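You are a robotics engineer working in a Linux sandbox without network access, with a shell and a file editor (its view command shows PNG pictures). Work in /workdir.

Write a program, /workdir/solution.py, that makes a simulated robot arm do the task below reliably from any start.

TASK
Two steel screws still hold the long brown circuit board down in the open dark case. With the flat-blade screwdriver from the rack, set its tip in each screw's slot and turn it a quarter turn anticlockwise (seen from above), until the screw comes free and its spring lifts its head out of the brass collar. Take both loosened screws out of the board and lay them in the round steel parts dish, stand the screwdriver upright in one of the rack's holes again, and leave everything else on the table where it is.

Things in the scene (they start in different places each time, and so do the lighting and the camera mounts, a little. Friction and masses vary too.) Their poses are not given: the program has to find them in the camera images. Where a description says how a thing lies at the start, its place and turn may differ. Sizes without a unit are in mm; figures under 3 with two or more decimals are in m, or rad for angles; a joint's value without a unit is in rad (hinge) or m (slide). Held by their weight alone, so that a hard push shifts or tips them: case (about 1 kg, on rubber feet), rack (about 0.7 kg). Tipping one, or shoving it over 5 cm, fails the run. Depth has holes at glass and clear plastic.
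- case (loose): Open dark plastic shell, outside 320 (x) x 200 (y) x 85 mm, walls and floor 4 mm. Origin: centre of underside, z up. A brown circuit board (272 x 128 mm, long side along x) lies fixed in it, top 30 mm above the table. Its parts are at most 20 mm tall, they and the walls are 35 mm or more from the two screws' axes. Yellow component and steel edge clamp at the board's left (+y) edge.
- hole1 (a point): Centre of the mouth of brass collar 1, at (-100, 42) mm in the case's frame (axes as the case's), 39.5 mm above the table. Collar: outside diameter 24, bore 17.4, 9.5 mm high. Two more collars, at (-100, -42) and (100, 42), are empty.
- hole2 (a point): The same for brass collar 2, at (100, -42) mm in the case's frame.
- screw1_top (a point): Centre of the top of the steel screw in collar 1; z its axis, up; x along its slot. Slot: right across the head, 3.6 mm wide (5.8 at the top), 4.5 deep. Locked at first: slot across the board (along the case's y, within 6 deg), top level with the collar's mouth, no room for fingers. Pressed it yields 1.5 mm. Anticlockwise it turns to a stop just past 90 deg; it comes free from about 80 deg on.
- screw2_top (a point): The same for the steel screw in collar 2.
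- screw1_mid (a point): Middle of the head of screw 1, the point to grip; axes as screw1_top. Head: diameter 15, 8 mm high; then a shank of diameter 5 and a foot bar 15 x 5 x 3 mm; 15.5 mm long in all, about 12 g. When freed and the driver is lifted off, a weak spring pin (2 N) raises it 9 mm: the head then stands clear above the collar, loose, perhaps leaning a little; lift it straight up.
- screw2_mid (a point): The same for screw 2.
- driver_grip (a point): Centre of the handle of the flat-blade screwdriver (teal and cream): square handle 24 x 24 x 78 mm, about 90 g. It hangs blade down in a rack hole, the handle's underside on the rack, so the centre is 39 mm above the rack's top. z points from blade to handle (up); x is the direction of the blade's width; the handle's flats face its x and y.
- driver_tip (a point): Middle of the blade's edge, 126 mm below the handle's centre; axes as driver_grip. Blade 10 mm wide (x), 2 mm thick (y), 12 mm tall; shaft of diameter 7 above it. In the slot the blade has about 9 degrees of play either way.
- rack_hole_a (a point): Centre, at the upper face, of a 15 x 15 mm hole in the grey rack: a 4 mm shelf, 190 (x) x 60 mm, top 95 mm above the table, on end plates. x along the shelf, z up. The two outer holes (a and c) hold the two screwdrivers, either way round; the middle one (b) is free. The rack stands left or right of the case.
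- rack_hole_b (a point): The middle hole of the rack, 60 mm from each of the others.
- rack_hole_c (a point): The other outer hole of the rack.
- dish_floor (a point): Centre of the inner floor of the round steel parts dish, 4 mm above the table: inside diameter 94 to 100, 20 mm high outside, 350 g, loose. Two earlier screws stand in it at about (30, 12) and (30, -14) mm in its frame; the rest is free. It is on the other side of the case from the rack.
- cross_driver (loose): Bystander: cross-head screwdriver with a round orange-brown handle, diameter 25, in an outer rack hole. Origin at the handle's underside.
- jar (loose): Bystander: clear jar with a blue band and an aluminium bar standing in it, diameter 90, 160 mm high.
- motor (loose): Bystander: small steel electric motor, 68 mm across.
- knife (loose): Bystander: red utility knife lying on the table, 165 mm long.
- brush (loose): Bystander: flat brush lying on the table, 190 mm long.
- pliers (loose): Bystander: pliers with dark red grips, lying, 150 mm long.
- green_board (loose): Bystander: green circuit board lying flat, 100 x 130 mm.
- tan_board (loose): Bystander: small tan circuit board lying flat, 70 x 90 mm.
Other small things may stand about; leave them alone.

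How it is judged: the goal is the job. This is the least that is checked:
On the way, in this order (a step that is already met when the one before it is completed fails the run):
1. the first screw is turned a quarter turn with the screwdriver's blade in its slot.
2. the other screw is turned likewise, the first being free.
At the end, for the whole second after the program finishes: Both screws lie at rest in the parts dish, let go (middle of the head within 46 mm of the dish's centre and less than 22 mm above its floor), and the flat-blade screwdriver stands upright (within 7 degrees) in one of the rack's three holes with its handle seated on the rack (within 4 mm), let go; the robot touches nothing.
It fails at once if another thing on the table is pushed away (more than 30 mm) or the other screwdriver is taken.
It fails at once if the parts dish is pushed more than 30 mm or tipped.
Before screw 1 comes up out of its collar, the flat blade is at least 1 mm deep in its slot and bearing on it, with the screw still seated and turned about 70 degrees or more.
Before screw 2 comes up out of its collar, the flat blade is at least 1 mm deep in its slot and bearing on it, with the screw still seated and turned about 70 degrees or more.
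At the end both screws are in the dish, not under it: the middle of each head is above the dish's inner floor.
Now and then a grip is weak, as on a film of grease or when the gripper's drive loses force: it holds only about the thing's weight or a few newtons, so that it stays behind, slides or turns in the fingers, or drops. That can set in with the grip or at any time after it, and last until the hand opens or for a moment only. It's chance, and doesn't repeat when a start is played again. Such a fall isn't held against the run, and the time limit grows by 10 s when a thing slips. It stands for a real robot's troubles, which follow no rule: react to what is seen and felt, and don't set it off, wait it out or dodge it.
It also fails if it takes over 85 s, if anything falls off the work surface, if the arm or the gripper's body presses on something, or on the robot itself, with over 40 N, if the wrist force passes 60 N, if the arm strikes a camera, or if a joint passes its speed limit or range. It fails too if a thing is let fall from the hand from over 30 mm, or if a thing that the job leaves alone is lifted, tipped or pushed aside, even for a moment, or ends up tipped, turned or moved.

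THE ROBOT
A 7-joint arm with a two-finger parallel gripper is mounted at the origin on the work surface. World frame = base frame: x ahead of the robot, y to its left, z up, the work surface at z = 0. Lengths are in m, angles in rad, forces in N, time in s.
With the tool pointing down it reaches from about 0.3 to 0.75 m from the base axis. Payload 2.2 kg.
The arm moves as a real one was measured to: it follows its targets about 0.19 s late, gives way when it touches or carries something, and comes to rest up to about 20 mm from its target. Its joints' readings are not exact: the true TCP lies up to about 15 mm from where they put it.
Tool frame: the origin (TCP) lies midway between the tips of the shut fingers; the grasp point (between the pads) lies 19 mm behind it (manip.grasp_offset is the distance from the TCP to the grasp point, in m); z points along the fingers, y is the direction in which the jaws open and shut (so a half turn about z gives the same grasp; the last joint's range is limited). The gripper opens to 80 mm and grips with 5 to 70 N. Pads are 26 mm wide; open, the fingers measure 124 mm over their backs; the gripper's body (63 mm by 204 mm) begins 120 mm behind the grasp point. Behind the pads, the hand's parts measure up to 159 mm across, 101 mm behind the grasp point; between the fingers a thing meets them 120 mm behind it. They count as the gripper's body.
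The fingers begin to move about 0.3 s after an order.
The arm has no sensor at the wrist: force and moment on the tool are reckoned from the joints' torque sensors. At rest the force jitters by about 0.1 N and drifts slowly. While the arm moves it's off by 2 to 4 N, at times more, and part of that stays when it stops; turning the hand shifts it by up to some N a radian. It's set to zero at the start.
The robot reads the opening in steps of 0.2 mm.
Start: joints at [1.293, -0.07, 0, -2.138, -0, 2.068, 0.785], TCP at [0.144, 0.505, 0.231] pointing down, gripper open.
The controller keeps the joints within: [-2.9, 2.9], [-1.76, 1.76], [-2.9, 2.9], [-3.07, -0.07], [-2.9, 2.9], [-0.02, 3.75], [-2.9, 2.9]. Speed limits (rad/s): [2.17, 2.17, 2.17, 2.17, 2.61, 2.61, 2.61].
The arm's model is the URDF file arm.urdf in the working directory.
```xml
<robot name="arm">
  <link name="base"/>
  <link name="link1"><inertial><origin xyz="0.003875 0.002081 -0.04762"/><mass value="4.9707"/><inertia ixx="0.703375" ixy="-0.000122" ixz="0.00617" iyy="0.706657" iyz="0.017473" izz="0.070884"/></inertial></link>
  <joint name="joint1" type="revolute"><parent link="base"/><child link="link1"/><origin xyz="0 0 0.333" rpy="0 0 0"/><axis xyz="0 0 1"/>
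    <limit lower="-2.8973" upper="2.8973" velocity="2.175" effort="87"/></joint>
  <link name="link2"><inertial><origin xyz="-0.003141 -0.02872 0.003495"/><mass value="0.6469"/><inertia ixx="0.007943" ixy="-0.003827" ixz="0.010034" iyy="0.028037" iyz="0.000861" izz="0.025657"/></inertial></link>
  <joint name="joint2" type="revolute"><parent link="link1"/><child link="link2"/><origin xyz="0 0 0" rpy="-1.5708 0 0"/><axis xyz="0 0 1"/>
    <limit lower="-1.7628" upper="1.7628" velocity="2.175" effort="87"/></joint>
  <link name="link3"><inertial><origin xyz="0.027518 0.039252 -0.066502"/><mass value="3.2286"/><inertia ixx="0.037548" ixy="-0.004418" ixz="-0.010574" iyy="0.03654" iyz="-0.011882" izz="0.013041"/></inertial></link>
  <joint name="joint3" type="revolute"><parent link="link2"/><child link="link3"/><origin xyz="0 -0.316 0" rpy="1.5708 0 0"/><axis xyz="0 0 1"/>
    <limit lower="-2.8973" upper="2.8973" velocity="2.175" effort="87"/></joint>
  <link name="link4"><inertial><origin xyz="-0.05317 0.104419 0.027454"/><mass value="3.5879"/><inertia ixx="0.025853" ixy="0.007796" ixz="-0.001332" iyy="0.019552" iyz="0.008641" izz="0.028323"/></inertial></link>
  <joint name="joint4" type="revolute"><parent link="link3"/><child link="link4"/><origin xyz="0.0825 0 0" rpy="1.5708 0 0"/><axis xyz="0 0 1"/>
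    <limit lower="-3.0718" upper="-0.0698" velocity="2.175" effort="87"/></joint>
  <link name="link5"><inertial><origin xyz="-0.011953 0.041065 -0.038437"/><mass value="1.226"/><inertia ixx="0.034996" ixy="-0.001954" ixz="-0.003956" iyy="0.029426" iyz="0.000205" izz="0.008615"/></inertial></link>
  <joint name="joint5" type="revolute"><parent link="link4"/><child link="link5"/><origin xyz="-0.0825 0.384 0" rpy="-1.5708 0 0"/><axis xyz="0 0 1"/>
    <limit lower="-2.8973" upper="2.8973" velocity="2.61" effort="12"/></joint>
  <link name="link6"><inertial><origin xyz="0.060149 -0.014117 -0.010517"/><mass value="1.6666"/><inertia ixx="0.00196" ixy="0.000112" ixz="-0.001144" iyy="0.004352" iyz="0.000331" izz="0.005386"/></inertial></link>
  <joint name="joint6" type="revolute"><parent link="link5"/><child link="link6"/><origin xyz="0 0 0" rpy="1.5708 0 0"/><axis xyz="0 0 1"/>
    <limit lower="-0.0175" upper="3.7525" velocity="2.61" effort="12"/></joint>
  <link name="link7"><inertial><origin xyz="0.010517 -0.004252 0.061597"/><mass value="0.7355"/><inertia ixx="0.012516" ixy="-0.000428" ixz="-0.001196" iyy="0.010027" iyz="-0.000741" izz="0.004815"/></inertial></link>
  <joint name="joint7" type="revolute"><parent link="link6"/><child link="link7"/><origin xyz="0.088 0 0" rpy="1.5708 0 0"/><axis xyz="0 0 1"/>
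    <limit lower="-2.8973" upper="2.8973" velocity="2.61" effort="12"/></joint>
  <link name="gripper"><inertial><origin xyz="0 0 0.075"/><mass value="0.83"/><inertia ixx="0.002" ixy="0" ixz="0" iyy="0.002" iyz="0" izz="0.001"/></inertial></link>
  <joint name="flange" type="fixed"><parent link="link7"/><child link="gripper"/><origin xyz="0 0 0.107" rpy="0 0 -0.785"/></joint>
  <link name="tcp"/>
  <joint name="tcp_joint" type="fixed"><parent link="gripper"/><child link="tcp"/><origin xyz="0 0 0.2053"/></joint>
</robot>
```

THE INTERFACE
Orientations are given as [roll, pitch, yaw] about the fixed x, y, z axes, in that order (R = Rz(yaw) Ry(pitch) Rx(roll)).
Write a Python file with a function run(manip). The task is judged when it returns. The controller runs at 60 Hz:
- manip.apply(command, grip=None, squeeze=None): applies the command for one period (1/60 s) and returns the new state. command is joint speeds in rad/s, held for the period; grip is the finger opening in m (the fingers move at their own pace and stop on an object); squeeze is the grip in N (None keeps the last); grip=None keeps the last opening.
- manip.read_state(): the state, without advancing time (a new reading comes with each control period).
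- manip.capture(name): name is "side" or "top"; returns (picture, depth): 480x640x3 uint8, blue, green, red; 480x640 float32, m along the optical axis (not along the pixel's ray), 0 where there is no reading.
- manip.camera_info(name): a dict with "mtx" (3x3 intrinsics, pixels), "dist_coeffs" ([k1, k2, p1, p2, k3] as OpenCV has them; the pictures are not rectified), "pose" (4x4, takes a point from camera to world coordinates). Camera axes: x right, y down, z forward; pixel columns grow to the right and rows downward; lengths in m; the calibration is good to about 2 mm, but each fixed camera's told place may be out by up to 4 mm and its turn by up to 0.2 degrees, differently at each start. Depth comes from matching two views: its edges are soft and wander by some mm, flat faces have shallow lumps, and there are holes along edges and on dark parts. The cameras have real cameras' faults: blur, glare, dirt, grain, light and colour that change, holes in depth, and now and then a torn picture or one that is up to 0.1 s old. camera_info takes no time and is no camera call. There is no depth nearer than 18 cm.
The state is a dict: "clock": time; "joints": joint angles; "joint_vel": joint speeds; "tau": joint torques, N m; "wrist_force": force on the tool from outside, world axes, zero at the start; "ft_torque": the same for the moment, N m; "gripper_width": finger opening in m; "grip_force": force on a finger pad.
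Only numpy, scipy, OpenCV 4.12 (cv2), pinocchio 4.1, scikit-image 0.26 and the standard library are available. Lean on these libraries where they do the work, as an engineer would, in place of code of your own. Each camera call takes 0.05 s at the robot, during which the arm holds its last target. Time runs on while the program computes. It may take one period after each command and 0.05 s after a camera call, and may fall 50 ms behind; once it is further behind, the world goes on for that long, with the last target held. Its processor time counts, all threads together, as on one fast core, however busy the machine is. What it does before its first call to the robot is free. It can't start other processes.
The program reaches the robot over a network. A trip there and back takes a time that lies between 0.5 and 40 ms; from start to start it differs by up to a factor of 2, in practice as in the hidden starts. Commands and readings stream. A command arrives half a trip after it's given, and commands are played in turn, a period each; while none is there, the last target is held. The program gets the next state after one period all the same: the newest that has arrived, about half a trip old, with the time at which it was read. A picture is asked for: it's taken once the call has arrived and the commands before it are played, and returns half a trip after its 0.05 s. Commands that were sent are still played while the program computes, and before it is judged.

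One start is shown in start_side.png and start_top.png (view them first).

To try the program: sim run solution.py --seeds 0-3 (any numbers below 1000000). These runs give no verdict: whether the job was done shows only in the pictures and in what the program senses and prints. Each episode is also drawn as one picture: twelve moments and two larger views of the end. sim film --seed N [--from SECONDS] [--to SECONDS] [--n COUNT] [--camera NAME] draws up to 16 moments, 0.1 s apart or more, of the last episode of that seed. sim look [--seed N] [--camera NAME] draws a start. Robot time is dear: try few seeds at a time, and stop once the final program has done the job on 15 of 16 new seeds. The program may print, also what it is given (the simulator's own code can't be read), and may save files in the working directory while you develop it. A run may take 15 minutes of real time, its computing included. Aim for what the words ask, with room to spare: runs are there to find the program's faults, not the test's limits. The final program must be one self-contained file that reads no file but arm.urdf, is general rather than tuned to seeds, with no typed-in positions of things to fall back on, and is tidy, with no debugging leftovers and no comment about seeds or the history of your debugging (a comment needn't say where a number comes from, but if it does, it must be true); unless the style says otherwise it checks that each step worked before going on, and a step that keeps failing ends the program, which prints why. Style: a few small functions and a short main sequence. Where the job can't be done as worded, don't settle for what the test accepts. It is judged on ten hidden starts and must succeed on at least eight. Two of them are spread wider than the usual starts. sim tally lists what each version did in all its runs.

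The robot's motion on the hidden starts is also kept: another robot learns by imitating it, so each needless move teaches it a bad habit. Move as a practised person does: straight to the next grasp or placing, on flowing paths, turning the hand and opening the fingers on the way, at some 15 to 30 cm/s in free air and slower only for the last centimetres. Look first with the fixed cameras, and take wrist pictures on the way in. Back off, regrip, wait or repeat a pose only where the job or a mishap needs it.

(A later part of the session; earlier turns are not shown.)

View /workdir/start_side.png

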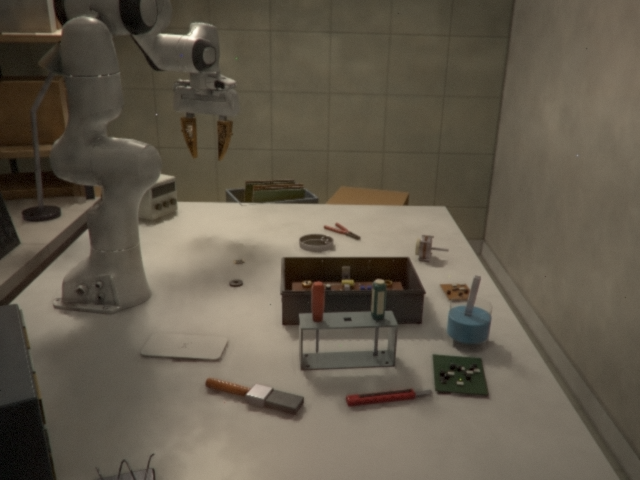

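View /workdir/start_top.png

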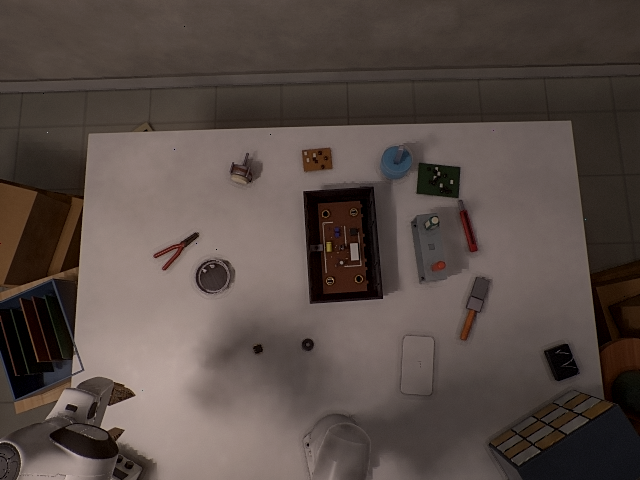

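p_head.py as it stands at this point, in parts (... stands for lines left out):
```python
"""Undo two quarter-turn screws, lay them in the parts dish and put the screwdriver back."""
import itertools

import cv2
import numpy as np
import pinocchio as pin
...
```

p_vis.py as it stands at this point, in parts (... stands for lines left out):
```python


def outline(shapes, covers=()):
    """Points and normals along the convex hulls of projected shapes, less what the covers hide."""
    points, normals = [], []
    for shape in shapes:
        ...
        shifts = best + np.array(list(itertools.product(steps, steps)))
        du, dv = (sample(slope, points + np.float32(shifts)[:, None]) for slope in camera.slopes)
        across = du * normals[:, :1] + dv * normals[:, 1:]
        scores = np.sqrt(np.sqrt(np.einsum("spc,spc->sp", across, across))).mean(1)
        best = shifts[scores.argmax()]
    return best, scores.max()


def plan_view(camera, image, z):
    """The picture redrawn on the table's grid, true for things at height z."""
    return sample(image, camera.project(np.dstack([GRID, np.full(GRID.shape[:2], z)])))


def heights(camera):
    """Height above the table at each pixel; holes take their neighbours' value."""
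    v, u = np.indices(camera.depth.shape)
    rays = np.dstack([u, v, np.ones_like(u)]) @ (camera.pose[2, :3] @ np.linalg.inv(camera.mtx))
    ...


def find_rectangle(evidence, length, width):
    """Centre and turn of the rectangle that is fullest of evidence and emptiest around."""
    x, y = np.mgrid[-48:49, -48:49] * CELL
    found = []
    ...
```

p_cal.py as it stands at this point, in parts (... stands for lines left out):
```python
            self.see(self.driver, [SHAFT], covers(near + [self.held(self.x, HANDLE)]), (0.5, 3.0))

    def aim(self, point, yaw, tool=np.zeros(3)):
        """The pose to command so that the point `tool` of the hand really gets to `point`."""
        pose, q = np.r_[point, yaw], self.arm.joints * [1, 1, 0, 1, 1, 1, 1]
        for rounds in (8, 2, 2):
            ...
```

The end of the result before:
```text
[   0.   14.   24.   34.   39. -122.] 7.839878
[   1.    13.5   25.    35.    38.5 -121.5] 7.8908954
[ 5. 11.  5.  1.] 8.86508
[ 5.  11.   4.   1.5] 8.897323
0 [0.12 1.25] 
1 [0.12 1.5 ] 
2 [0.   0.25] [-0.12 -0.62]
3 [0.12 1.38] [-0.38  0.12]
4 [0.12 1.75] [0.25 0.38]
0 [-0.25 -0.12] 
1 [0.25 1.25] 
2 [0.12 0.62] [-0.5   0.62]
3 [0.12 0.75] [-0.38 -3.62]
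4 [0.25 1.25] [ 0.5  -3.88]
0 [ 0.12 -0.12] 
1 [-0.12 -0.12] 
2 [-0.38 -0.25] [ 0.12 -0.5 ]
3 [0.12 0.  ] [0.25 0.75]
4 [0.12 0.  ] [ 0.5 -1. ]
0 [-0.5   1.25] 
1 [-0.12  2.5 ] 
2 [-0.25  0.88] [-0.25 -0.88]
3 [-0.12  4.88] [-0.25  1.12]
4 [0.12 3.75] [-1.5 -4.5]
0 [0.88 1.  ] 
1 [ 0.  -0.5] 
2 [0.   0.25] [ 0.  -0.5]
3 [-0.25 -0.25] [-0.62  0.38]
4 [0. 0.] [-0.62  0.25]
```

```bash
cd /workdir; cat > p_head.py <<'E'
"""Undo two quarter-turn screws, lay them in the parts dish and put the screwdriver back.

The top camera gives the scene. The side camera and every contact tell where the hand really is.
"""
import itertools

import cv2
import numpy as np
import pinocchio as pin

cv2.setNumThreads(1)
UP = np.array([0.0, 0.0, 1.0])
BOARD_TOP, COLLAR_TOP, RIM_TOP, RACK_TOP = 0.03, 0.0395, 0.085, 0.095
COLLARS = np.array([(x, y, COLLAR_TOP) for x, y in ((-0.1, 0.042), (0.1, -0.042), (-0.1, -0.042), (0.1, 0.042))])


class Failure(Exception):
    """A step keeps failing."""


class Slip(Exception):
    """The screwdriver has to be gripped anew."""


def rot_z(angle):
    return pin.rpy.rpyToMatrix(0.0, 0.0, angle)


def box(length, width, z0, z1):
    return np.array(list(itertools.product((-length / 2, length / 2), (-width / 2, width / 2), (z0, z1))))


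def disc(radius, z=0.0):
    a = np.linspace(0, 2 * np.pi, 16, endpoint=False)
    return np.c_[radius * np.cos(a), radius * np.sin(a), np.full(16, z)]


def apart(a, b):
    """Horizontal distance."""
    return np.linalg.norm(a[..., :2] - b[..., :2], axis=-1)

E
cat > p_vis.py <<'E'

# ---------------------------------------------------------------- pictures

class Camera:
    def __init__(self, manip, name):
        info = manip.camera_info(name)
        self.manip, self.name = manip, name
        self.mtx, self.dist, self.pose = info["mtx"], info["dist_coeffs"], info["pose"]
        self.look(steady=True)
        self.first = self.image

    def look(self, steady=False):
        """Take a picture; a steady one is the median of three, which is rid of grain and of a torn frame."""
        pictures, depths = zip(*(self.manip.capture(self.name) for _ in range(3 if steady else 1)))
        a, b, c = pictures if steady else pictures * 3
        self.image, self.depth = np.float32(np.clip(c, np.minimum(a, b), np.maximum(a, b))), depths[-1]
        smooth = cv2.GaussianBlur(self.image, (0, 0), 0.6)
        self.slopes = [cv2.Sobel(smooth, cv2.CV_32F, dx, 1 - dx, ksize=1) for dx in (1, 0)]

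    def project(self, points):
        local = (points - self.pose[:3, 3]) @ self.pose[:3, :3]
        xy = local[..., :2] / local[..., 2:]
        r2 = (xy ** 2).sum(-1, keepdims=True)
        k1, k2, _, _, k3 = self.dist
        return xy * (1 + r2 * (k1 + r2 * (k2 + r2 * k3))) * np.diag(self.mtx)[:2] + self.mtx[:2, 2]

    def on_plane(self, pixel, z):
        xy = cv2.undistortPoints(np.float64(pixel).reshape(1, 1, 2), self.mtx, self.dist)[0, 0]
        ray = self.pose[:3, :3] @ np.r_[xy, 1.0]
        return self.pose[:3, 3] + ray * (z - self.pose[2, 3]) / ray[2]

    def colours(self, points):
        return sample(self.image, self.project(points))

    def heights(self):
        """Height above the table at each pixel; holes take their neighbours' value."""
        v, u = np.indices(self.depth.shape)
        rays = np.dstack([u, v, np.ones_like(u)]) @ (self.pose[2, :3] @ np.linalg.inv(self.mtx))
        valid = np.float32(self.depth > 0)
        z = np.float32(self.pose[2, 3] + rays * self.depth) * valid
        return np.where(valid, z, cv2.blur(z, (9, 9)) / np.maximum(cv2.blur(valid, (9, 9)), 1e-3))

    def likeness(self, pixel, size):
        """How much the patch about a pixel looks as it did at first, give or take a small shift (1: the same)."""
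        then = cv2.getRectSubPix(self.first, size, tuple(pixel))
        now = cv2.getRectSubPix(self.image, (size[0] + 6, size[1] + 4), tuple(pixel))
        return cv2.matchTemplate(now, then, cv2.TM_CCOEFF_NORMED).max()


def sample(image, pixels):
    values = cv2.remap(image, np.float32(pixels).reshape(-1, pixels.shape[-2], 2), None, cv2.INTER_CUBIC)
    return values.reshape(pixels.shape[:-1] + image.shape[2:])


def outline(shapes, covers=()):
    """Points and normals along the convex hulls of projected shapes, less what the covers hide."""
    points, normals = [], []
    for shape in shapes:
        hull = cv2.convexHull(np.float32(shape))[:, 0]
        for a, b in zip(hull, np.roll(hull, -1, 0)):
            length = np.linalg.norm(b - a)
            count = round(length / 1.5)
            points += [a + (b - a) * (i + 0.5) / count for i in range(count)]
            normals += count * [np.array([b[1] - a[1], a[0] - b[0]]) / max(length, 1e-6)]
    hulls = [cv2.convexHull(np.float32(cover)) for cover in covers]
    seen = [all(cv2.pointPolygonTest(h, (float(u), float(v)), True) < 0.1 for h in hulls) for u, v in points]
    return np.float32(points)[seen], np.float32(normals)[seen]


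def match(camera, edges, reach, prior=np.zeros((2, 2))):
    """The pixel shift that lays the edges best on the picture's, and their mean strength there.

    `prior` is the inverse covariance of the shift."""
    points, normals = edges
    best = np.zeros(2)
    for span, step in ((reach, 1.0), (0.75, 0.25), (0.125, 0.125)):
        steps = np.arange(-span, span + step / 2, step)
        shifts = best + np.array(list(itertools.product(steps, steps)))
        du, dv = (sample(slope, points + shifts[:, None]) for slope in camera.slopes)
        across = du * normals[:, :1] + dv * normals[:, 1:]
        scores = (np.einsum("spc,spc->sp", across, across) ** 0.25).sum(1) - 2 * (shifts @ prior * shifts).sum(1)
        best = shifts[scores.argmax()]
    return best, scores.max() / len(points)


# ---------------------------------------------------------------- the scene, from the top camera

CELL = 0.004
GRID = np.stack(np.meshgrid(np.arange(0.15, 0.95, CELL), np.arange(-0.64, 0.64, CELL), indexing="ij"), -1)


def plan_view(top, image, z):
    """The picture redrawn on the table's grid, true for things at height z."""
    return sample(image, top.project(np.dstack([GRID, np.full(GRID.shape[:2], z)])))


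def peak(score, z):
    return np.r_[GRID.reshape(-1, 2)[score.argmax()], z]


def find_rectangle(evidence, length, width):
    """Centre and turn of the rectangle that is fullest of evidence and emptiest around."""
    x, y = np.mgrid[-52:53, -52:53] * CELL
    found = []
    for yaw in np.radians(np.arange(-60, 61, 4)):
        along, across = x * np.cos(yaw) + y * np.sin(yaw), y * np.cos(yaw) - x * np.sin(yaw)
        outside = np.maximum(abs(along) - length / 2, abs(across) - width / 2)
        inner, rim = outside < 0, (outside >= 0) & (outside < 0.02)
        score = cv2.filter2D(np.float32(evidence), -1, inner / inner.sum() - rim / rim.sum())
        found.append((score.max(), peak(score, 0.0), yaw))
    return max(found, key=lambda f: f[0])[1:]


def fit_edges(top, shapes, centre, yaw):
    """Refine the place and turn of a thing on the table from the edges of its flat shapes."""
    z = shapes[0][0, 2]
    for reach, turns in ((3, (-4, -2, 0, 2, 4)), (1, (-1, 0, 1))):
        yaws = yaw + np.radians(turns)
        fits = [match(top, outline([top.project(s @ rot_z(a).T + centre) for s in shapes]), reach) for a in yaws]
        scores = [score for _, score in fits]
        shift, yaw = fits[np.argmax(scores)][0], yaws[np.argmax(scores)]
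        centre = top.on_plane(top.project(centre + z * UP) + shift, z) - z * UP
    LOG('strength', float(max(scores)))
    if max(scores) < 3:
        raise Failure("the top camera does not show the case and the rack clearly")
    bend, slope, _ = np.polyfit(yaws - yaws[1], scores, 2)
    return centre, np.clip(yaws[1] - slope / (2 * bend), yaws[0], yaws[2]) if bend < 0 else yaw


def find_case(top):
    grey = plan_view(top, top.image, RIM_TOP).mean(-1)
    dark = 1 - np.clip(grey / np.median(grey), 0.4, 0.9)
    rough = find_rectangle(dark + 0.2 * (plan_view(top, top.heights(), RIM_TOP) > 0.015), 0.324, 0.204)
    rings = [disc(radius) + collar for collar in COLLARS for radius in (0.0087, 0.012)]
    return fit_edges(top, [box(0.272, 0.128, BOARD_TOP, BOARD_TOP), box(0.325, 0.205, RIM_TOP, RIM_TOP)] + rings, *rough)


def find_rack(top, case, case_yaw):
    level = plan_view(top, top.heights(), RACK_TOP)
    beside = abs((GRID - case[:2]) @ rot_z(case_yaw)[:2, 1]) > 0.11
    rough = find_rectangle((level > 0.075) & (level < 0.19) & beside, 0.19, 0.06)
    return fit_edges(top, [box(0.19, 0.06, RACK_TOP, RACK_TOP), box(0.015, 0.015, RACK_TOP, RACK_TOP)], *rough)


def find_flat_driver(top, holes):
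    """Where the flat screwdriver stands on the shelf: under the handle that is less red, by its cream cap."""
    def redness(hole):
        blue, green, red = top.colours(disc(0.006, 0.078) + hole).mean(0)
        return (red - green) / (blue + green + red + 30)
    steps = np.arange(-0.005, 0.0051, 0.0005)
    places = min(holes, key=redness) + np.array(list(itertools.product(steps, steps, [0])))
    cap, rim = (top.colours(places[:, None] + disc(radius, 0.078))[..., 2].mean(1) for radius in (0.006, 0.0115))
    return places[(cap - rim).argmax()]


def find_dish(top, allowed):
    """Centre of the floor of the low thing that has the most complete ring of edges of the dish's size."""
    grey = cv2.GaussianBlur(np.log(plan_view(top, top.image, 0.015).mean(-1).clip(0) + 10), (0, 0), 0.8)
    slope = cv2.Sobel(grey, cv2.CV_32F, 0, 1) + 1j * cv2.Sobel(grey, cv2.CV_32F, 1, 0)
    doubled = slope ** 2 / (abs(slope) ** 2 + 0.2)
    x, y = np.mgrid[-16:17, -16:17] * CELL
    ring = np.exp(-((np.hypot(x, y) - 0.05) / 0.004) ** 2 + 2j * np.arctan2(y, x))
    score = sum(cv2.filter2D(np.float32(part(doubled)), -1, part(ring)) for part in (np.real, np.imag))
    low = cv2.blur(plan_view(top, top.heights(), 0.015), (15, 15)) < 0.025
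    return peak(score * low * allowed, 0.004)


def free_spots(top, dish):
    """Two places in the dish, away from the bright screws that are in it already."""
    ring = disc(0.03)
    shine = top.colours(dish + 0.012 * UP + ring).mean(-1)
    taken = np.maximum(shine - np.median(shine), 0) ** 2 @ ring
    return [dish + rot_z(np.arctan2(taken[1], taken[0])) @ (-0.008, y, 0) for y in (0.015, -0.015)]


def find_jar(top):
    """Centre of the jar's foot, from its blue band."""
    colours = plan_view(top, top.image, 0.06)
    blue, green, red = np.moveaxis(colours / np.median(colours, (0, 1)), -1, 0)
    blueness = np.clip((np.minimum(blue, 1.5 * green) - red) / (blue + red + 0.3), 0, 0.3)
    return peak(cv2.GaussianBlur(blueness * (plan_view(top, top.heights(), 0.06) > -0.02), (0, 0), 6), 0.0)


def small_changes(top):
    """Per pixel, how much a thing of a screw's size has come or gone since the first picture."""
    ratio = np.log(top.image + 25) - np.log(top.first + 25)
    change = np.linalg.norm(cv2.GaussianBlur(ratio, (0, 0), 1.3) - cv2.medianBlur(cv2.medianBlur(ratio, 5), 5) * 0
                            - cv2.GaussianBlur(ratio, (0, 0), 3.5), axis=-1)
    return change * (cv2.dilate(top.heights(), np.ones((21, 21))) < 0.22)


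class Scene:
    def __init__(self, top):
        self.case, self.case_yaw = find_case(top)
        self.rack, self.rack_yaw = find_rack(top, self.case, self.case_yaw)
        self.screws = self.on_case(COLLARS[:2])
        holes = self.on_rack(np.array([(-0.06, 0, RACK_TOP), (0.06, 0, RACK_TOP)]))
        self.hole = find_flat_driver(top, holes)
        self.dish = find_dish(top, (GRID[..., 1] - self.case[1]) * np.sign(self.case[1] - self.rack[1]) > 0.1)
        self.spots = free_spots(top, self.dish)
        corners = self.on_case(box(0.312, 0.192, RIM_TOP, RIM_TOP)[[0, 2, 6, 4]])
        self.obstacles = np.vstack([*np.linspace(corners, np.roll(corners, 1, 0), 40), disc(0.05, 0.21) + find_jar(top),
                                    disc(0.048, 0.016) + self.dish, *(disc(0.015, 0.08) + hole for hole in holes)])
        LOG('scene', self.case, self.case_yaw, self.rack, self.rack_yaw, self.hole, self.dish)

    def on_case(self, points):
        return points @ rot_z(self.case_yaw).T + self.case

    def on_rack(self, points):
        return points @ rot_z(self.rack_yaw).T + self.rack

    def floor(self, point):
        """Height of the board, the case's floor or the table under a point."""
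        local = abs((point - self.case) @ rot_z(self.case_yaw))[:2]
        return BOARD_TOP if all(local < (0.136, 0.064)) else 0.004 if all(local < (0.16, 0.1)) else 0.0

    def clearance(self, point, yaw):
        """Room between the obstacles and the half-open hand with its fingertips at a point."""
        x, y, rise = abs(self.obstacles - point).T * 0 + ((self.obstacles - point) @ rot_z(yaw)).T
        half_width = np.where(rise < 0.11, 0.013, 0.04)
        half_length = np.where(rise < 0.11, np.minimum(0.02 + 0.45 * rise, 0.056), 0.102)
        return np.maximum(abs(x) - half_width, abs(y) - half_length)[rise > 0].min()

    def roomy_yaw(self, point, present):
        """The turn of the hand nearest to the present one that leaves it room at a point."""
        yaws = [present, *np.arange(-0.5, 2.6, 0.1)]
        def room(yaw):
            return min(self.clearance(point, yaw), 0.025)
        return max(yaws, key=lambda yaw: room(yaw) - 0.004 * abs(yaw - present))

E
python - <<'E'
s=open('/workdir/p_vis.py').read()
s=s.replace(""" - cv2.medianBlur(cv2.medianBlur(ratio, 5), 5) * 0
                            - cv2""",""" - cv2""").replace("abs(self.obstacles - point).T * 0 + ","")
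s=s.replace('''        def room(yaw):
            return min(self.clearance(point, yaw), 0.025)
        return max(yaws, key=lambda yaw: room(yaw) - 0.004 * abs(yaw - present))''','''        return max(yaws, key=lambda yaw: self.clearance(point, yaw) - 0.002 * abs(yaw - present))''')
s=s.replace('''        return np.maximum(abs(x) - half_width, abs(y) - half_length)[rise > 0].min()''','''        gaps = np.maximum(abs(x) - half_width, abs(y) - half_length) / np.where(rise < 0.11, 0.008, 0.03)
        return min(gaps[rise > 0].min(), 1.0)''').replace("0.002 * abs(yaw - present)","0.1 * abs(yaw - present)")
s=s.replace('"""Room between the obstacles and the half-open hand with its fingertips at a point."""','"""Room between the obstacles and the half-open hand with its fingertips at a point (1: ample)."""')
open('/workdir/p_vis.py','w').write(s)
s=open('/workdir/p_arm.py').read()
s=s[:s.index('class Arm')]+'''class Arm:
    """Tracks poses (x, y, z, yaw) of the TCP, as the joints' readings put it, and cancels lag and friction."""

    def __init__(self, manip):
        self.manip, self.state = manip, manip.read_state()
        self.pose = np.r_[forward(START).translation, START[0]]
        self.plan = [START] * (DELAY + 1)
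        self.target = START.copy()
        self.speed, self.rub, self.trim = np.zeros((3, 7))
        self.lag = np.zeros(6)      # how far the working point is behind the plan
        self.tool = np.zeros(3)     # the working point in the hand's frame
        self.forces = [0.0] * 20
        self.lead_in = []           # legs with which the next move begins
        self.opening, self.squeeze, self.load, self.press = 0.08, 20.0, 0.0, 0.0

    joints = property(lambda self: self.state["joints"])
    width = property(lambda self: self.state["gripper_width"])
    grip = property(lambda self: self.state["grip_force"])

    def step(self, pose, press=0.0):
        """One period towards the pose. With `press` it leaves the height free and bears down with so many N."""
        q = inverse(self.plan[-1], pose)
        speed = (q - self.plan[-1]) * RATE
        accel = np.clip((speed - self.speed) * RATE, -5, 5)
        flange, tip = jacobian(q, FLANGE), jacobian(q, TCP)
        tip[:3] -= pin.skew(forward(q).rotation @ self.tool) @ tip[3:]
        spring = JOINT_SPRING + flange.T @ HAND_SPRING @ flange
        damper = JOINT_DAMPER + flange.T @ HAND_DAMPER @ flange
        error = self.plan[-1 - DELAY] - self.joints
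        self.lag = tip @ error
        upward = np.linalg.pinv(tip)[:, 2]
        yielded = upward * self.lag[2] * (press > 0)
        error = error - yielded
        self.press += 0.3 * (press - self.press)
        heading = speed + 8 * error - 0.001 * press * upward
        self.rub += 0.4 * (0.9 * FRICTION * np.tanh(heading / 0.008) - self.rub)
        self.trim = np.clip(self.trim + 2 * spring @ error / RATE, -0.6 * FRICTION, 0.6 * FRICTION)
        torque = (pin.rnea(MODEL, DATA, q, speed, accel) + damper @ (speed + accel / RATE / 2) + 0.3 * spring @ error
                  + self.rub + self.trim + SAG + flange[2] * (EXTRA_WEIGHT + self.load) - tip[2] * self.press)
        command = np.clip((q - yielded + np.linalg.solve(spring, torque) - self.target) * RATE, -2, 2)
        self.target += command / RATE
        self.pose, self.speed, self.plan = pose, speed, self.plan[1:] + [q]
        self.state = self.manip.apply(command, self.opening, self.squeeze)
        self.forces = self.forces[1:] + [self.state["wrist_force"][2]]

    def follow(self, poses, until=None, press=0.0):
        """Step through the poses; True if `until` cut that short."""
        for pose in poses:
            self.step(pose, press)
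            if until and until():
                return True
        return False

    def hold(self, seconds, until=None, press=0.0):
        return self.follow([self.pose] * round(seconds * RATE), until, press)

    def move(self, *legs, until=None, press=0.0, ease=0.4, then_open=None):
        """Flow through the legs, each (pose, m/s), rounding the corners; True if `until` cut that short.

        The fingers are late to obey, so they are sent to `then_open` shortly before the end."""
        path = [self.pose]
        for pose, speed in [*self.lead_in, *legs]:
            change = pose - path[-1]
            seconds = max(np.linalg.norm(change[:3]) / speed, abs(change[3]) / 1.3)
            path += list(np.linspace(path[-1], pose, int(seconds * RATE) + 2)[1:])
        self.lead_in = []
        window = np.hanning(int(ease * RATE) + 2)
        padded = np.pad(path, ((len(window) - 2,) * 2, (0, 0)), "edge")
        poses = np.transpose([np.convolve(column, window / window.sum(), "valid") for column in padded.T])
        if self.follow(poses[:-15], until, press):
            return True
        self.opening = self.opening if then_open is None else then_open
        return self.follow([*poses[-15:], *poses[-1:].repeat(DELAY * (not press), 0)], until, press)

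    def above(self, height):
        return self.pose + (0, 0, height, 0)

    def touches(self):
        jolt = min(self.forces[-2:]) - np.median(self.forces[:-4])
        return (jolt > 3.0 and self.lag[2] < -0.0005) or self.lag[2] < -0.006

    def firm(self):
        return self.grip > 0.6 * self.squeeze

    def release(self, opening):
        self.opening = opening
        if not self.hold(1.2, until=lambda: self.width > opening - 0.004 and self.grip < 0.5):
            raise Failure("the fingers do not come free")

'''
open('/workdir/p_arm.py','w').write(s)
E
cat > p_cal.py <<'E'

# ---------------------------------------------------------------- where the hand really is

# A finger's profile, as (thickness, z) in the hand's frame; the screwdriver about its handle's centre, z to the tip.
FINGER = [(0.0, 0.0), (0.001, 0.0), (0.0135, -0.025), (0.025, -0.05), (0.035, -0.085), (0.038, -0.1215), (0.0, -0.1215)]
HANDLE = np.vstack([box(0.022, 0.013, -0.035, 0.038), box(0.013, 0.022, -0.035, 0.038)])
SHAFT = box(0.0055, 0.0055, 0.042, 0.12)
CENTRE, TIP = np.zeros(3), np.array([0.0, 0.0, 0.126])
OFFSETS, BASE, VIEW, HELD = slice(0, 7), slice(7, 10), slice(10, 16), slice(16, 20)


class Calibration:
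    """Kalman filter of the joints' offsets, of the base's and the side camera's errors against the top
    camera, and of the screwdriver's seat in the hand (its centre and its lean between the pads)."""

    def __init__(self, arm, side):
        self.arm, self.side = arm, side
        self.x = np.zeros(20)
        self.cov = np.diag([0.005] * 7 + [0.003, 0.003, 0.001] + [0.003] * 3 + [0.002] * 3 + [0.0] * 4) ** 2

    def hand(self, x, points, q=None):
        frame = forward((self.arm.joints if q is None else q) + x[OFFSETS])
        return points @ frame.rotation.T + frame.translation + x[BASE]

    def held(self, x, points):
        return points @ pin.rpy.rpyToMatrix(0.0, x[HELD][3], 0.0).T + x[HELD][:3]

    def driver(self, x, points):
        return self.hand(x, self.held(x, points))

    def pixels(self, x, points):
        return self.side.project(points + x[VIEW][:3] + np.cross(x[VIEW][3:], points - self.side.pose[:3, 3]))

    def linearise(self, model):
        now = model(self.x)
        return now, np.transpose([(model(self.x + dx) - now) / 1e-5 for dx in 1e-5 * np.eye(len(self.x))])

    def update(self, model, value, sigma):
        """Learn that model(x) is `value`; a surprising value counts for less."""
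        now, slope = self.linearise(model)
        miss = value - now
        spread = slope @ self.cov @ slope.T + np.eye(len(now)) * np.square(sigma)
        surprise = miss @ np.linalg.solve(spread, miss)
        LOG('upd', miss * (1e3 if np.max(sigma) < .05 else 1), np.sqrt(np.diag(spread)) * (1e3 if np.max(sigma) < .05 else 1), surprise)
        gain = self.cov @ slope.T @ np.linalg.inv(spread * max(1.0, surprise / 12))
        self.x, self.cov = self.x + gain @ miss, self.cov - gain @ slope @ self.cov

    def doubt_seat(self, shift, slide, lean):
        self.cov[HELD, HELD] += np.diag([shift, 0.0001, slide, lean]) ** 2

    def new_grip(self, centre):
        """The hand has closed on the screwdriver, which stands upright with its handle's centre as given."""
        self.x[HELD] = self.cov[HELD] = self.cov[:, HELD] = 0.0
        self.doubt_seat(0.02, 0.03, 0.03)
        self.update(lambda x: self.driver(x, CENTRE), centre, (0.0012, 0.001, 0.0005))
        along_pads = rot_z(self.arm.pose[3])[:, :1]
        self.update(lambda x: (self.driver(x, TIP) - self.driver(x, CENTRE)) @ along_pads, 0.0, 0.001)

    def see(self, place, shapes, sigma, covers=()):
        """Find the shapes, which place(x, points) puts in the world, in the side picture and learn from it."""
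        def centre(x):
            return self.pixels(x, place(x, np.vstack(shapes))).mean(0)
        now, slope = self.linearise(centre)
        spread = slope @ self.cov @ slope.T + 0.5 * np.eye(2)
        edges = outline([self.pixels(self.x, place(self.x, shape)) for shape in shapes],
                        [self.pixels(self.x, self.hand(self.x, cover)) for cover in covers])
        shift, strength = match(self.side, edges, min(12, round(1 + 3 * spread.max() ** 0.5)), np.linalg.inv(spread))
        LOG('see', shift, strength, pic=(self.side, edges[0] + shift))
        self.update(centre, now + shift, sigma)

    def see_scene(self, scene):
        shell = np.vstack([box(0.324, 0.204, RIM_TOP, RIM_TOP), box(0.32, 0.2, 0.0, 0.0)])
        self.see(lambda x, points: scene.on_case(points), [shell], (0.3, 0.5))
        self.see(lambda x, points: scene.on_rack(points), [box(0.19, 0.06, 0.091, RACK_TOP)], (0.5, 0.8))

    def see_hand(self, holding=False):
        fingers = [np.array([(x, sign * (self.arm.width / 2 + y), z) for y, z in FINGER for x in (-0.013, 0.013)])
                   for sign in (1, -1)]
        edge_on = abs(np.sin(self.arm.pose[3])) < 0.7
        body = [box(0.04, 0.19, -0.2, -0.13)] if edge_on else []
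        self.see(self.hand, fingers, (0.35, 1.2 if edge_on else 0.6), fingers + body)
        if holding:
            near = [min(fingers, key=lambda finger: self.hand(self.x, finger)[:, 1].mean())]
            self.see(self.driver, [HANDLE], (0.4, 5.0), near)
            self.see(self.driver, [SHAFT], (0.5, 5.0))

    def aim(self, point, yaw, tool=CENTRE):
        """The pose to command so that the point `tool` of the hand really gets to `point`."""
        pose, q = np.r_[point, yaw], self.arm.plan[-1]
        for rounds in (8, 2, 2):
            q = inverse(q, pose, rounds)
            pose[:3] += point - self.hand(self.x, tool, q)
        return pose

E
cat > p_task.py <<'E'

# ---------------------------------------------------------------- the job

FAST, BRISK, CAREFUL, SLOW = 0.28, 0.12, 0.05, 0.025
HOVER = 0.048           # the blade waits this far over its goal while the side camera looks
SLOT_DEPTH = 0.006      # from the collar's mouth to the floor of a pressed screw's slot
TURN = np.radians(106)  # a quarter turn, the blade's play and the slot's scatter


class Screwdriver:
    """Takes the flat screwdriver from the rack, undoes screws with it and puts it back."""

    def __init__(self, arm, cal, scene):
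        self.arm, self.cal, self.scene = arm, cal, scene
        self.rest_yaw = scene.rack_yaw + np.pi / 2

    def tip(self):
        return self.cal.driver(self.cal.x, TIP)

    def aim(self, point, yaw):
        self.arm.tool = self.cal.held(self.cal.x, TIP)
        return self.cal.aim(point, yaw, self.arm.tool)

    def gone(self):
        return self.arm.width < 0.015

    def in_hole(self):
        return apart(self.tip(), self.scene.hole) < 0.008 and self.tip()[2] < RACK_TOP - 0.01

    def stands_in_rack(self):
        """Whether the foot of the handle shows on the shelf as it did at first."""
        side, cal = self.cal.side, self.cal
        side.look()
        LOG('like', float(side.likeness(cal.pixels(cal.x, self.scene.hole + 0.01 * UP), (19, 11))))
        return side.likeness(cal.pixels(cal.x, self.scene.hole + 0.01 * UP), (19, 11)) > 0.6

    def take(self):
        arm, cal, hole, yaw = self.arm, self.cal, self.scene.hole, self.rest_yaw
        arm.opening, arm.squeeze = 0.048, 60.0
        hover = cal.aim(hole + 0.103 * UP, yaw)
        if apart(hover, arm.pose) > 0.03:
            arm.lead_in.append((hover + (0, 0, 0.03, 0), FAST))
        arm.move((hover, 0.2))
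        cal.side.look()
        cal.see_hand()
        arm.move((cal.aim(hole + 0.085 * UP, yaw), BRISK), (cal.aim(hole + 0.029 * UP, yaw), BRISK), then_open=0.0)
        arm.hold(0.7, until=arm.firm)
        arm.hold(0.07)
        LOG('took', arm.width * 1e3, arm.grip)
        if not (arm.firm() and 0.019 < arm.width < 0.026):
            self.let_go()
            raise Slip("no firm grip on the handle")
        cal.new_grip(hole + 0.039 * UP)
        arm.load = 0.9
        arm.lead_in = [(arm.above(0.02), BRISK), (arm.above(0.15), FAST)]

    def let_go(self):
        self.arm.tool, self.arm.load = CENTRE, 0.0
        self.arm.release(0.042)
        self.arm.lead_in = [(self.cal.aim(self.scene.hole + 0.105 * UP, self.arm.pose[3]), 0.2)]

    def carry(self, point, yaw):
        """Bring the blade over a point and look at it."""
        arm = self.arm
        start = arm.lead_in[-1][0] if arm.lead_in else arm.pose
        hover = self.aim(point + HOVER * UP, yaw)
        over = np.r_[hover[:2], max(hover[2], start[2] - 0.025), yaw]
        if arm.move((over, FAST), (hover, 0.2), until=lambda: self.gone() or (self.in_hole() and not arm.firm())):
            LOG('carry stopped', arm.width * 1e3, arm.grip, (self.tip() - self.scene.hole) * 1e3)
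            if not self.gone():
                self.lower_into_rack()
            self.let_go()
            if not self.stands_in_rack():
                raise Failure("the screwdriver fell out of the hand")
            raise Slip("the screwdriver stayed in the rack")
        self.cal.side.look()
        self.cal.see_hand(holding=True)
        LOG('x', self.cal.x * 1e3)

    def feel_for_opening(self):
        """Slide the blade about on what it rests on; True once it drops in, or if it proves to be caught already."""
        arm, start, level = self.arm, self.arm.pose, self.tip()[2]
        t = np.arange(4 * RATE) / RATE
        strokes = np.c_[(0.003 + 0.001 * t) * np.sin(8 * t), (0.005 + 0.002 * t) * np.sin(3 * t), 0 * t]
        track = []
        def dropped():
            track.append(self.tip())
            return track[-1][2] < level - 0.003
        found = arm.follow(start + np.c_[strokes @ rot_z(start[3]).T, 0 * t], dropped, press=4.5)
        LOG('felt', found, len(track), np.ptp(track @ rot_z(start[3]), axis=0) * 1e3)
        return found or np.ptp(track @ rot_z(start[3])[:, 1]) < 0.013

    def regrip(self):
        """With the blade supported, open the fingers for an instant and close them again."""
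        arm = self.arm
        LOG('regrip', arm.width * 1e3, arm.grip)
        arm.opening = 0.04
        arm.move((self.aim(self.tip(), arm.pose[3]), CAREFUL), ease=0.0) if False else arm.hold(0.11)
        arm.opening = 0.0
        arm.hold(0.55)
        self.cal.doubt_seat(0.004, 0.01, 0.04)
        LOG('regripped', arm.width * 1e3, arm.grip)
        if self.gone():
            raise Failure("the screwdriver fell out of the hand")

    def seat(self, screw):
        """Set the blade in the screw's slot; True if it is in."""
        arm, yaw = self.arm, self.scene.case_yaw
        def depth():
            return screw[2] - self.tip()[2]
        def slipping():
            return depth() > SLOT_DEPTH + 0.004 or not arm.firm()
        touched = arm.move((self.aim(screw + 0.014 * UP, yaw), BRISK), (self.aim(screw - 0.012 * UP, yaw), SLOW),
                           until=arm.touches, ease=0.3)
        slipped = not touched or arm.hold(0.2, slipping, press=4.5)
        LOG('pressed', touched, slipped, (self.tip() - screw) * 1e3)
        if not slipped and (depth() > 0.0038 or self.feel_for_opening() and not arm.hold(0.2, slipping, press=4.5)):
            if abs(depth() - SLOT_DEPTH) > 0.0025:
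                self.cal.doubt_seat(0.0, 0.01, 0.0)
            self.cal.update(lambda x: self.cal.driver(x, TIP), screw - SLOT_DEPTH * UP, (0.0012, 0.002, 0.0007))
            return True
        if slipped or slipping():
            self.regrip()
            self.cal.update(lambda x: self.cal.driver(x, TIP)[2:], screw[2] - SLOT_DEPTH / 2, 0.003)
        else:
            self.cal.doubt_seat(0.003, 0.003, 0.04)
        return False

    def turn(self, screw):
        """Turn the blade about its tip; if the handle slips on the way, grip it anew and go on."""
        arm, cal, end = self.arm, self.cal, self.scene.case_yaw + TURN
        for press in (6.0, 6.0, 0.0):
            axis = self.tip()
            def slipping():
                return press and (self.tip()[2] < axis[2] - 0.003 or not arm.firm())
            legs = [(self.aim(axis, yaw), BRISK) for yaw in np.linspace(arm.pose[3], end, 6)[1:]]
            if not arm.move(*legs, until=slipping, press=press, ease=0.3):
                break
            LOG('turn slipped', np.degrees(end - arm.pose[3]), arm.grip)
            if end - arm.pose[3] > np.radians(40):
                self.regrip()
            cal.doubt_seat(0.002, 0.01, 0.02)
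            cal.update(lambda x: cal.driver(x, TIP), screw - SLOT_DEPTH * UP, 0.0015)
        LOG('turned', np.degrees(arm.pose[3] - arm.lag[5] - self.scene.case_yaw), (self.tip() - screw) * 1e3)
        cal.update(lambda x: cal.driver(x, TIP)[:2], screw[:2], (0.002, 0.0012))
        lift = self.aim(self.tip(), end - 0.08)
        arm.lead_in = [(lift + (0, 0, 0.017, 0), 0.04), (lift + (0, 0, HOVER + SLOT_DEPTH, 0), 0.2)]

    def undo(self, screw):
        for _ in range(3):
            self.carry(screw, self.scene.case_yaw)
            if self.seat(screw):
                return self.turn(screw)
        self.stow()
        raise Slip("the blade does not get into the slot")

    def lower_into_rack(self):
        """Lower the screwdriver along its shaft until it meets something; True if that is deep in the hole."""
        hole, yaw = self.scene.hole, self.arm.pose[3]
        shaft = (self.tip() - self.cal.driver(self.cal.x, CENTRE)) / TIP[2]
        depth = hole[2] - self.tip()[2]
        legs = [(self.aim(hole + d * shaft, yaw), speed) for d, speed in
                ((-0.012, BRISK), (0.008, 0.04), (0.072, BRISK), (0.097, SLOW)) if d > depth]
        self.arm.move(*legs, until=self.arm.touches, ease=0.3)
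        LOG('lowered', (self.tip() - hole) * 1e3)
        return hole[2] - self.tip()[2] > 0.035

    def stow(self):
        arm, cal, hole = self.arm, self.cal, self.scene.hole
        for attempt in range(4):
            # The side camera sees how the screwdriver leans in the fingers only when it sees them edge on.
            if attempt or cal.cov[HELD, HELD][3, 3] > 0.015 ** 2:
                self.rest_yaw = self.scene.rack_yaw
            start = arm.lead_in[-1][0] if arm.lead_in else arm.pose
            arm.lead_in.append((np.r_[start[:2], self.aim(hole + HOVER * UP, start[3])[2], start[3]], FAST))
            self.carry(hole, self.rest_yaw)
            inside = self.lower_into_rack() or (self.feel_for_opening() and self.lower_into_rack())
            if inside and self.stands_in_rack():
                return self.let_go()
            cal.doubt_seat(0.003, 0.01, 0.04)
        raise Failure("the screwdriver does not go back into the rack")

    def undo_all(self, screws):
        left = list(screws)
        for _ in range(4):
            try:
                self.take()
                while left:
                    self.undo(left[0])
                    left.pop(0)
                return self.stow()
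            except Slip as slip:
                trouble = slip
                LOG('slip', slip)
        raise Failure(trouble)


class Picker:
    """Carries loosened screws to the dish."""

    def __init__(self, arm, cal, scene, top):
        self.arm, self.cal, self.scene, self.top = arm, cal, scene, top
        self.placed = []

    def fingertips(self):
        return self.cal.hand(self.cal.x, CENTRE)

    def empty(self):
        return self.arm.width < 0.0068 and self.arm.grip < 0.5

    def approach(self, point, yaw):
        """Legs from wherever the hand is, over the case's walls, down to just above a point."""
        start = self.arm.lead_in[-1][0] if self.arm.lead_in else self.arm.pose
        legs = [(self.cal.aim(point + 0.022 * UP, yaw), 0.2)]
        if apart(start, legs[0][0]) > 0.015:
            legs.insert(0, (self.cal.aim(np.r_[point[:2], max(0.125, start[2] - 0.04)], yaw), FAST))
        return legs

    def grasp(self, point):
        """Close the fingers on a screw, their tips at the point; True if they hold it."""
        arm, cal = self.arm, self.cal
        yaw = self.scene.roomy_yaw(point, arm.pose[3])
        arm.opening, arm.squeeze = 0.032, 6.0
        arm.move(*self.approach(point, yaw), (cal.aim(point, yaw), CAREFUL), then_open=0.006)
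        arm.hold(0.6, until=arm.firm)
        arm.hold(0.1)
        LOG('grasp', arm.width * 1e3, arm.grip, arm.lag[:3] * 1e3, yaw)
        return arm.firm() and arm.width < 0.018

    def deliver(self, spot):
        """Lay the held screw down at the spot; False if it leaves the fingers on the way."""
        arm, cal, goal = self.arm, self.cal, spot + 0.011 * UP
        yaw = self.scene.roomy_yaw(goal, arm.pose[3])
        arm.lead_in = [(arm.above(0.012), CAREFUL), (arm.above(0.125 - arm.pose[2]), FAST)]
        lost = arm.move(*self.approach(goal, yaw), (cal.aim(goal, yaw), CAREFUL), until=self.empty, then_open=0.026)
        LOG('deliver', lost, arm.width * 1e3, arm.grip, arm.lag[:3] * 1e3, yaw)
        return not lost

    def search(self, screw, near):
        """Stand aside and look where a screw lost near a point has got to; None if it is still locked."""
        arm, top, scene = self.arm, self.top, self.scene
        bearing = np.arctan2(near[1], near[0])
        aside = rot_z(bearing - 0.8 * np.sign(bearing)) @ (0.42, 0.0, 0.23)
        arm.move((arm.above(max(0.0, 0.21 - arm.pose[2])), FAST), (np.r_[aside, arm.pose[3]], FAST))
        top.look(steady=True)
        change = small_changes(top)
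        score = plan_view(top, change, scene.floor(near) + 0.006)
        for known, radius in [(scene.hole, 0.05)] + [(point, 0.012) for point in (*scene.screws, *self.placed)]:
            score[apart(GRID, known) < radius] = 0.0
        found = peak(score / (1 + (apart(GRID, near) / 0.15) ** 2), scene.floor(near) + 0.006)
        pixel = top.project(found)
        LOG('search', found, float(score.max()), float(sample(change, top.project(screw[None]))[0]))
        if sample(change, pixel[None])[0] < 0.08:
            return screw + 0.0025 * UP if top.likeness(top.project(screw), (9, 9)) < 0.9 else None
        return top.on_plane(pixel, scene.floor(found) + 0.007) - 0.004 * UP

    def remove(self, screw, spot):
        """Take a screw to the dish; False if it turns out to be still locked."""
        arm, point = self.arm, screw + 0.0025 * UP
        for attempt in range(5):
            held = self.grasp(point)
            weak = not held and not self.empty()
            done = held and self.deliver(spot)
            arm.release(0.026 if done else 0.032)
            lost_at = self.fingertips()
            if not done and (attempt % 2 or not (held or weak) or np.linalg.norm(lost_at - point) > 0.018):
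                point = self.search(screw, lost_at)
                if point is None:
                    return False
                done, spot = (True, point) if apart(point, self.scene.dish) < 0.042 else (False, spot)
            if done:
                self.placed.append(spot)
                arm.lead_in = [(arm.above(max(0.0, 0.125 - arm.pose[2])), FAST)]
                return True
        raise Failure("a screw cannot be brought to the dish")


def run(manip):
    try:
        top, side = Camera(manip, "top"), Camera(manip, "side")
        arm = Arm(manip)
        scene, cal = Scene(top), Calibration(arm, side)
        cal.see_scene(scene)
        cal.see_hand()
        driver, picker = Screwdriver(arm, cal, scene), Picker(arm, cal, scene, top)
        todo = list(zip(scene.screws, scene.spots))
        for _ in range(2):
            driver.undo_all([screw for screw, _ in todo])
            todo = [(screw, spot) for screw, spot in todo if not picker.remove(screw, spot)]
            if not todo:
                arm.move()
                DEV(arm, cal, scene, top)
                return
        raise Failure("a screw does not come free")
    except Failure as failure:
        print("Stopped:", failure)
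E
sed -i 's/        arm.move((self.aim(self.tip(), arm.pose\[3\]), CAREFUL), ease=0.0) if False else arm.hold(0.11)/        arm.hold(0.11)/' p_task.py
cat >> wrap.py <<'E'
def DEV(arm, cal, scene, top):
    LOG('DONE')
    if TOUCH:
        p = scene.on_case(np.array([-0.1, -0.005, 0.03])); arm.opening = 0.0; y = scene.case_yaw
        arm.move((cal.aim(p + .1 * UP, y), .28), (cal.aim(p + .014 * UP, y), .2))
        arm.move((cal.aim(p - .01 * UP, y), .015), until=arm.touches); LOG('ZTOUCH', (cal.hand(cal.x, CENTRE) - p) * 1e3)
    b = np.arctan2(scene.dish[1], scene.dish[0])
    arm.move((arm.above(.23 - arm.pose[2]), .3), (np.r_[rot_z(b + .7 * np.sign(b)) @ (.42, 0, .23), 1.], .35)); top.look(True)
TOUCH = 1
E
cat > t1.py <<'E'
exec(open('p_head.py').read()+open('p_vis.py').read())
import pickle,glob,time
np.set_printoptions(precision=2,suppress=True,linewidth=170)
def LOG(*a):
    if a[0]=='strength': print('%.1f'%a[1],end=' ')
class Fake:
    def __init__(s,g): s.g=g;s.i=0
    def camera_info(s,n): return s.g[n]['info']
    def capture(s,n): s.i+=1;return s.g[n]['fr'][s.i%3]
O=[]
for f in sorted(glob.glob('d/s*.pkl')):
    m=Fake(pickle.load(open(f,'rb')));t0=time.time();top=Camera(m,'top');S=Scene(top);t1=time.time()-t0
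    y=S.rack_yaw+1.57;ys=[]
    im=cv2.resize((255*(top.image/np.percentile(top.image,95)).clip(0,1)**.7).astype('u1'),None,fx=1.5,fy=1.5)
    for p in S.obstacles: cv2.circle(im,tuple((top.project(p)*1.5).astype(int)),0,(0,255,0),-1)
    for p in(S.screws[0]+.0025*UP,S.spots[0]+.011*UP,S.screws[1]+.0025*UP,S.spots[1]+.011*UP):
        y=S.roomy_yaw(p,y);ys+=[y,S.clearance(p,y)];cv2.circle(im,tuple((top.project(p)*1.5).astype(int)),2,(0,0,255),-1)
    print('%.2f'%t1,np.degrees([S.case_yaw,S.rack_yaw]),np.array(ys));O.append(im[170:490,270:730])
cv2.imwrite('a.png',np.vstack([np.hstack(O[i:i+4]) for i in range(0,16,4)]))
E
python t1.py
```

View /workdir/a.png

```text
9.3 6.4 0.38 [10.28 -0.84] [1.56 1.   1.56 1.   1.56 1.   1.7  1.  ]
7.6 6.2 0.34 [-11.2   -7.57] [1.44 1.   1.5  1.   1.5  1.   1.5  1.  ]
9.0 7.1 0.30 [-5.   7.7] [1.7 1.  1.5 1.  1.5 1.  1.1 1. ]
8.2 5.7 0.30 [ 1.95 10.63] [1.76 1.   2.   1.   2.   1.   2.   1.  ]
8.5 6.4 0.30 [-9.34  3.  ] [1.62 1.   1.5  1.   1.5  1.   1.5  1.  ]
8.1 8.8 0.30 [-9.73 -3.25] [1.51 1.   1.4  1.   1.4  1.   1.4  1.  ]
8.5 8.5 0.31 [-2.8  7. ] [1.69 1.   1.3  1.   1.3  1.   1.   1.  ]
11.1 8.3 0.30 [6.25 6.43] [1.68 1.   1.9  1.   2.5  1.   2.2  1.  ]
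8.7 6.0 0.31 [-6.12  1.38] [1.59 1.   1.4  1.   1.4  1.   1.4  1.  ]
7.7 6.8 0.30 [ 6.57 -1.67] [1.54 1.   1.8  1.   1.8  1.   1.8  1.  ]
9.3 6.1 0.29 [-8.    9.94] [1.74 1.   1.7  1.   2.1  1.   2.3  1.  ]
8.2 6.8 0.30 [-5.52 -2.11] [1.53 1.   0.4  1.   1.1  1.   0.2  0.98]
10.6 9.9 0.30 [-11.     6.63] [1.69 1.   1.6  1.   1.6  1.   1.9  1.  ]
8.6 5.8 0.32 [-7.27 -1.  ] [1.55 1.   1.8  1.   1.8  1.   1.8  1.  ]
9.1 8.0 0.32 [8.43 0.2 ] [1.57 1.   1.5  1.   1.5  1.   1.8  1.  ]
8.5 7.3 0.31 [-10.31   9.  ] [1.73 1.   1.9  1.   1.9  1.   1.9  1.  ]
```

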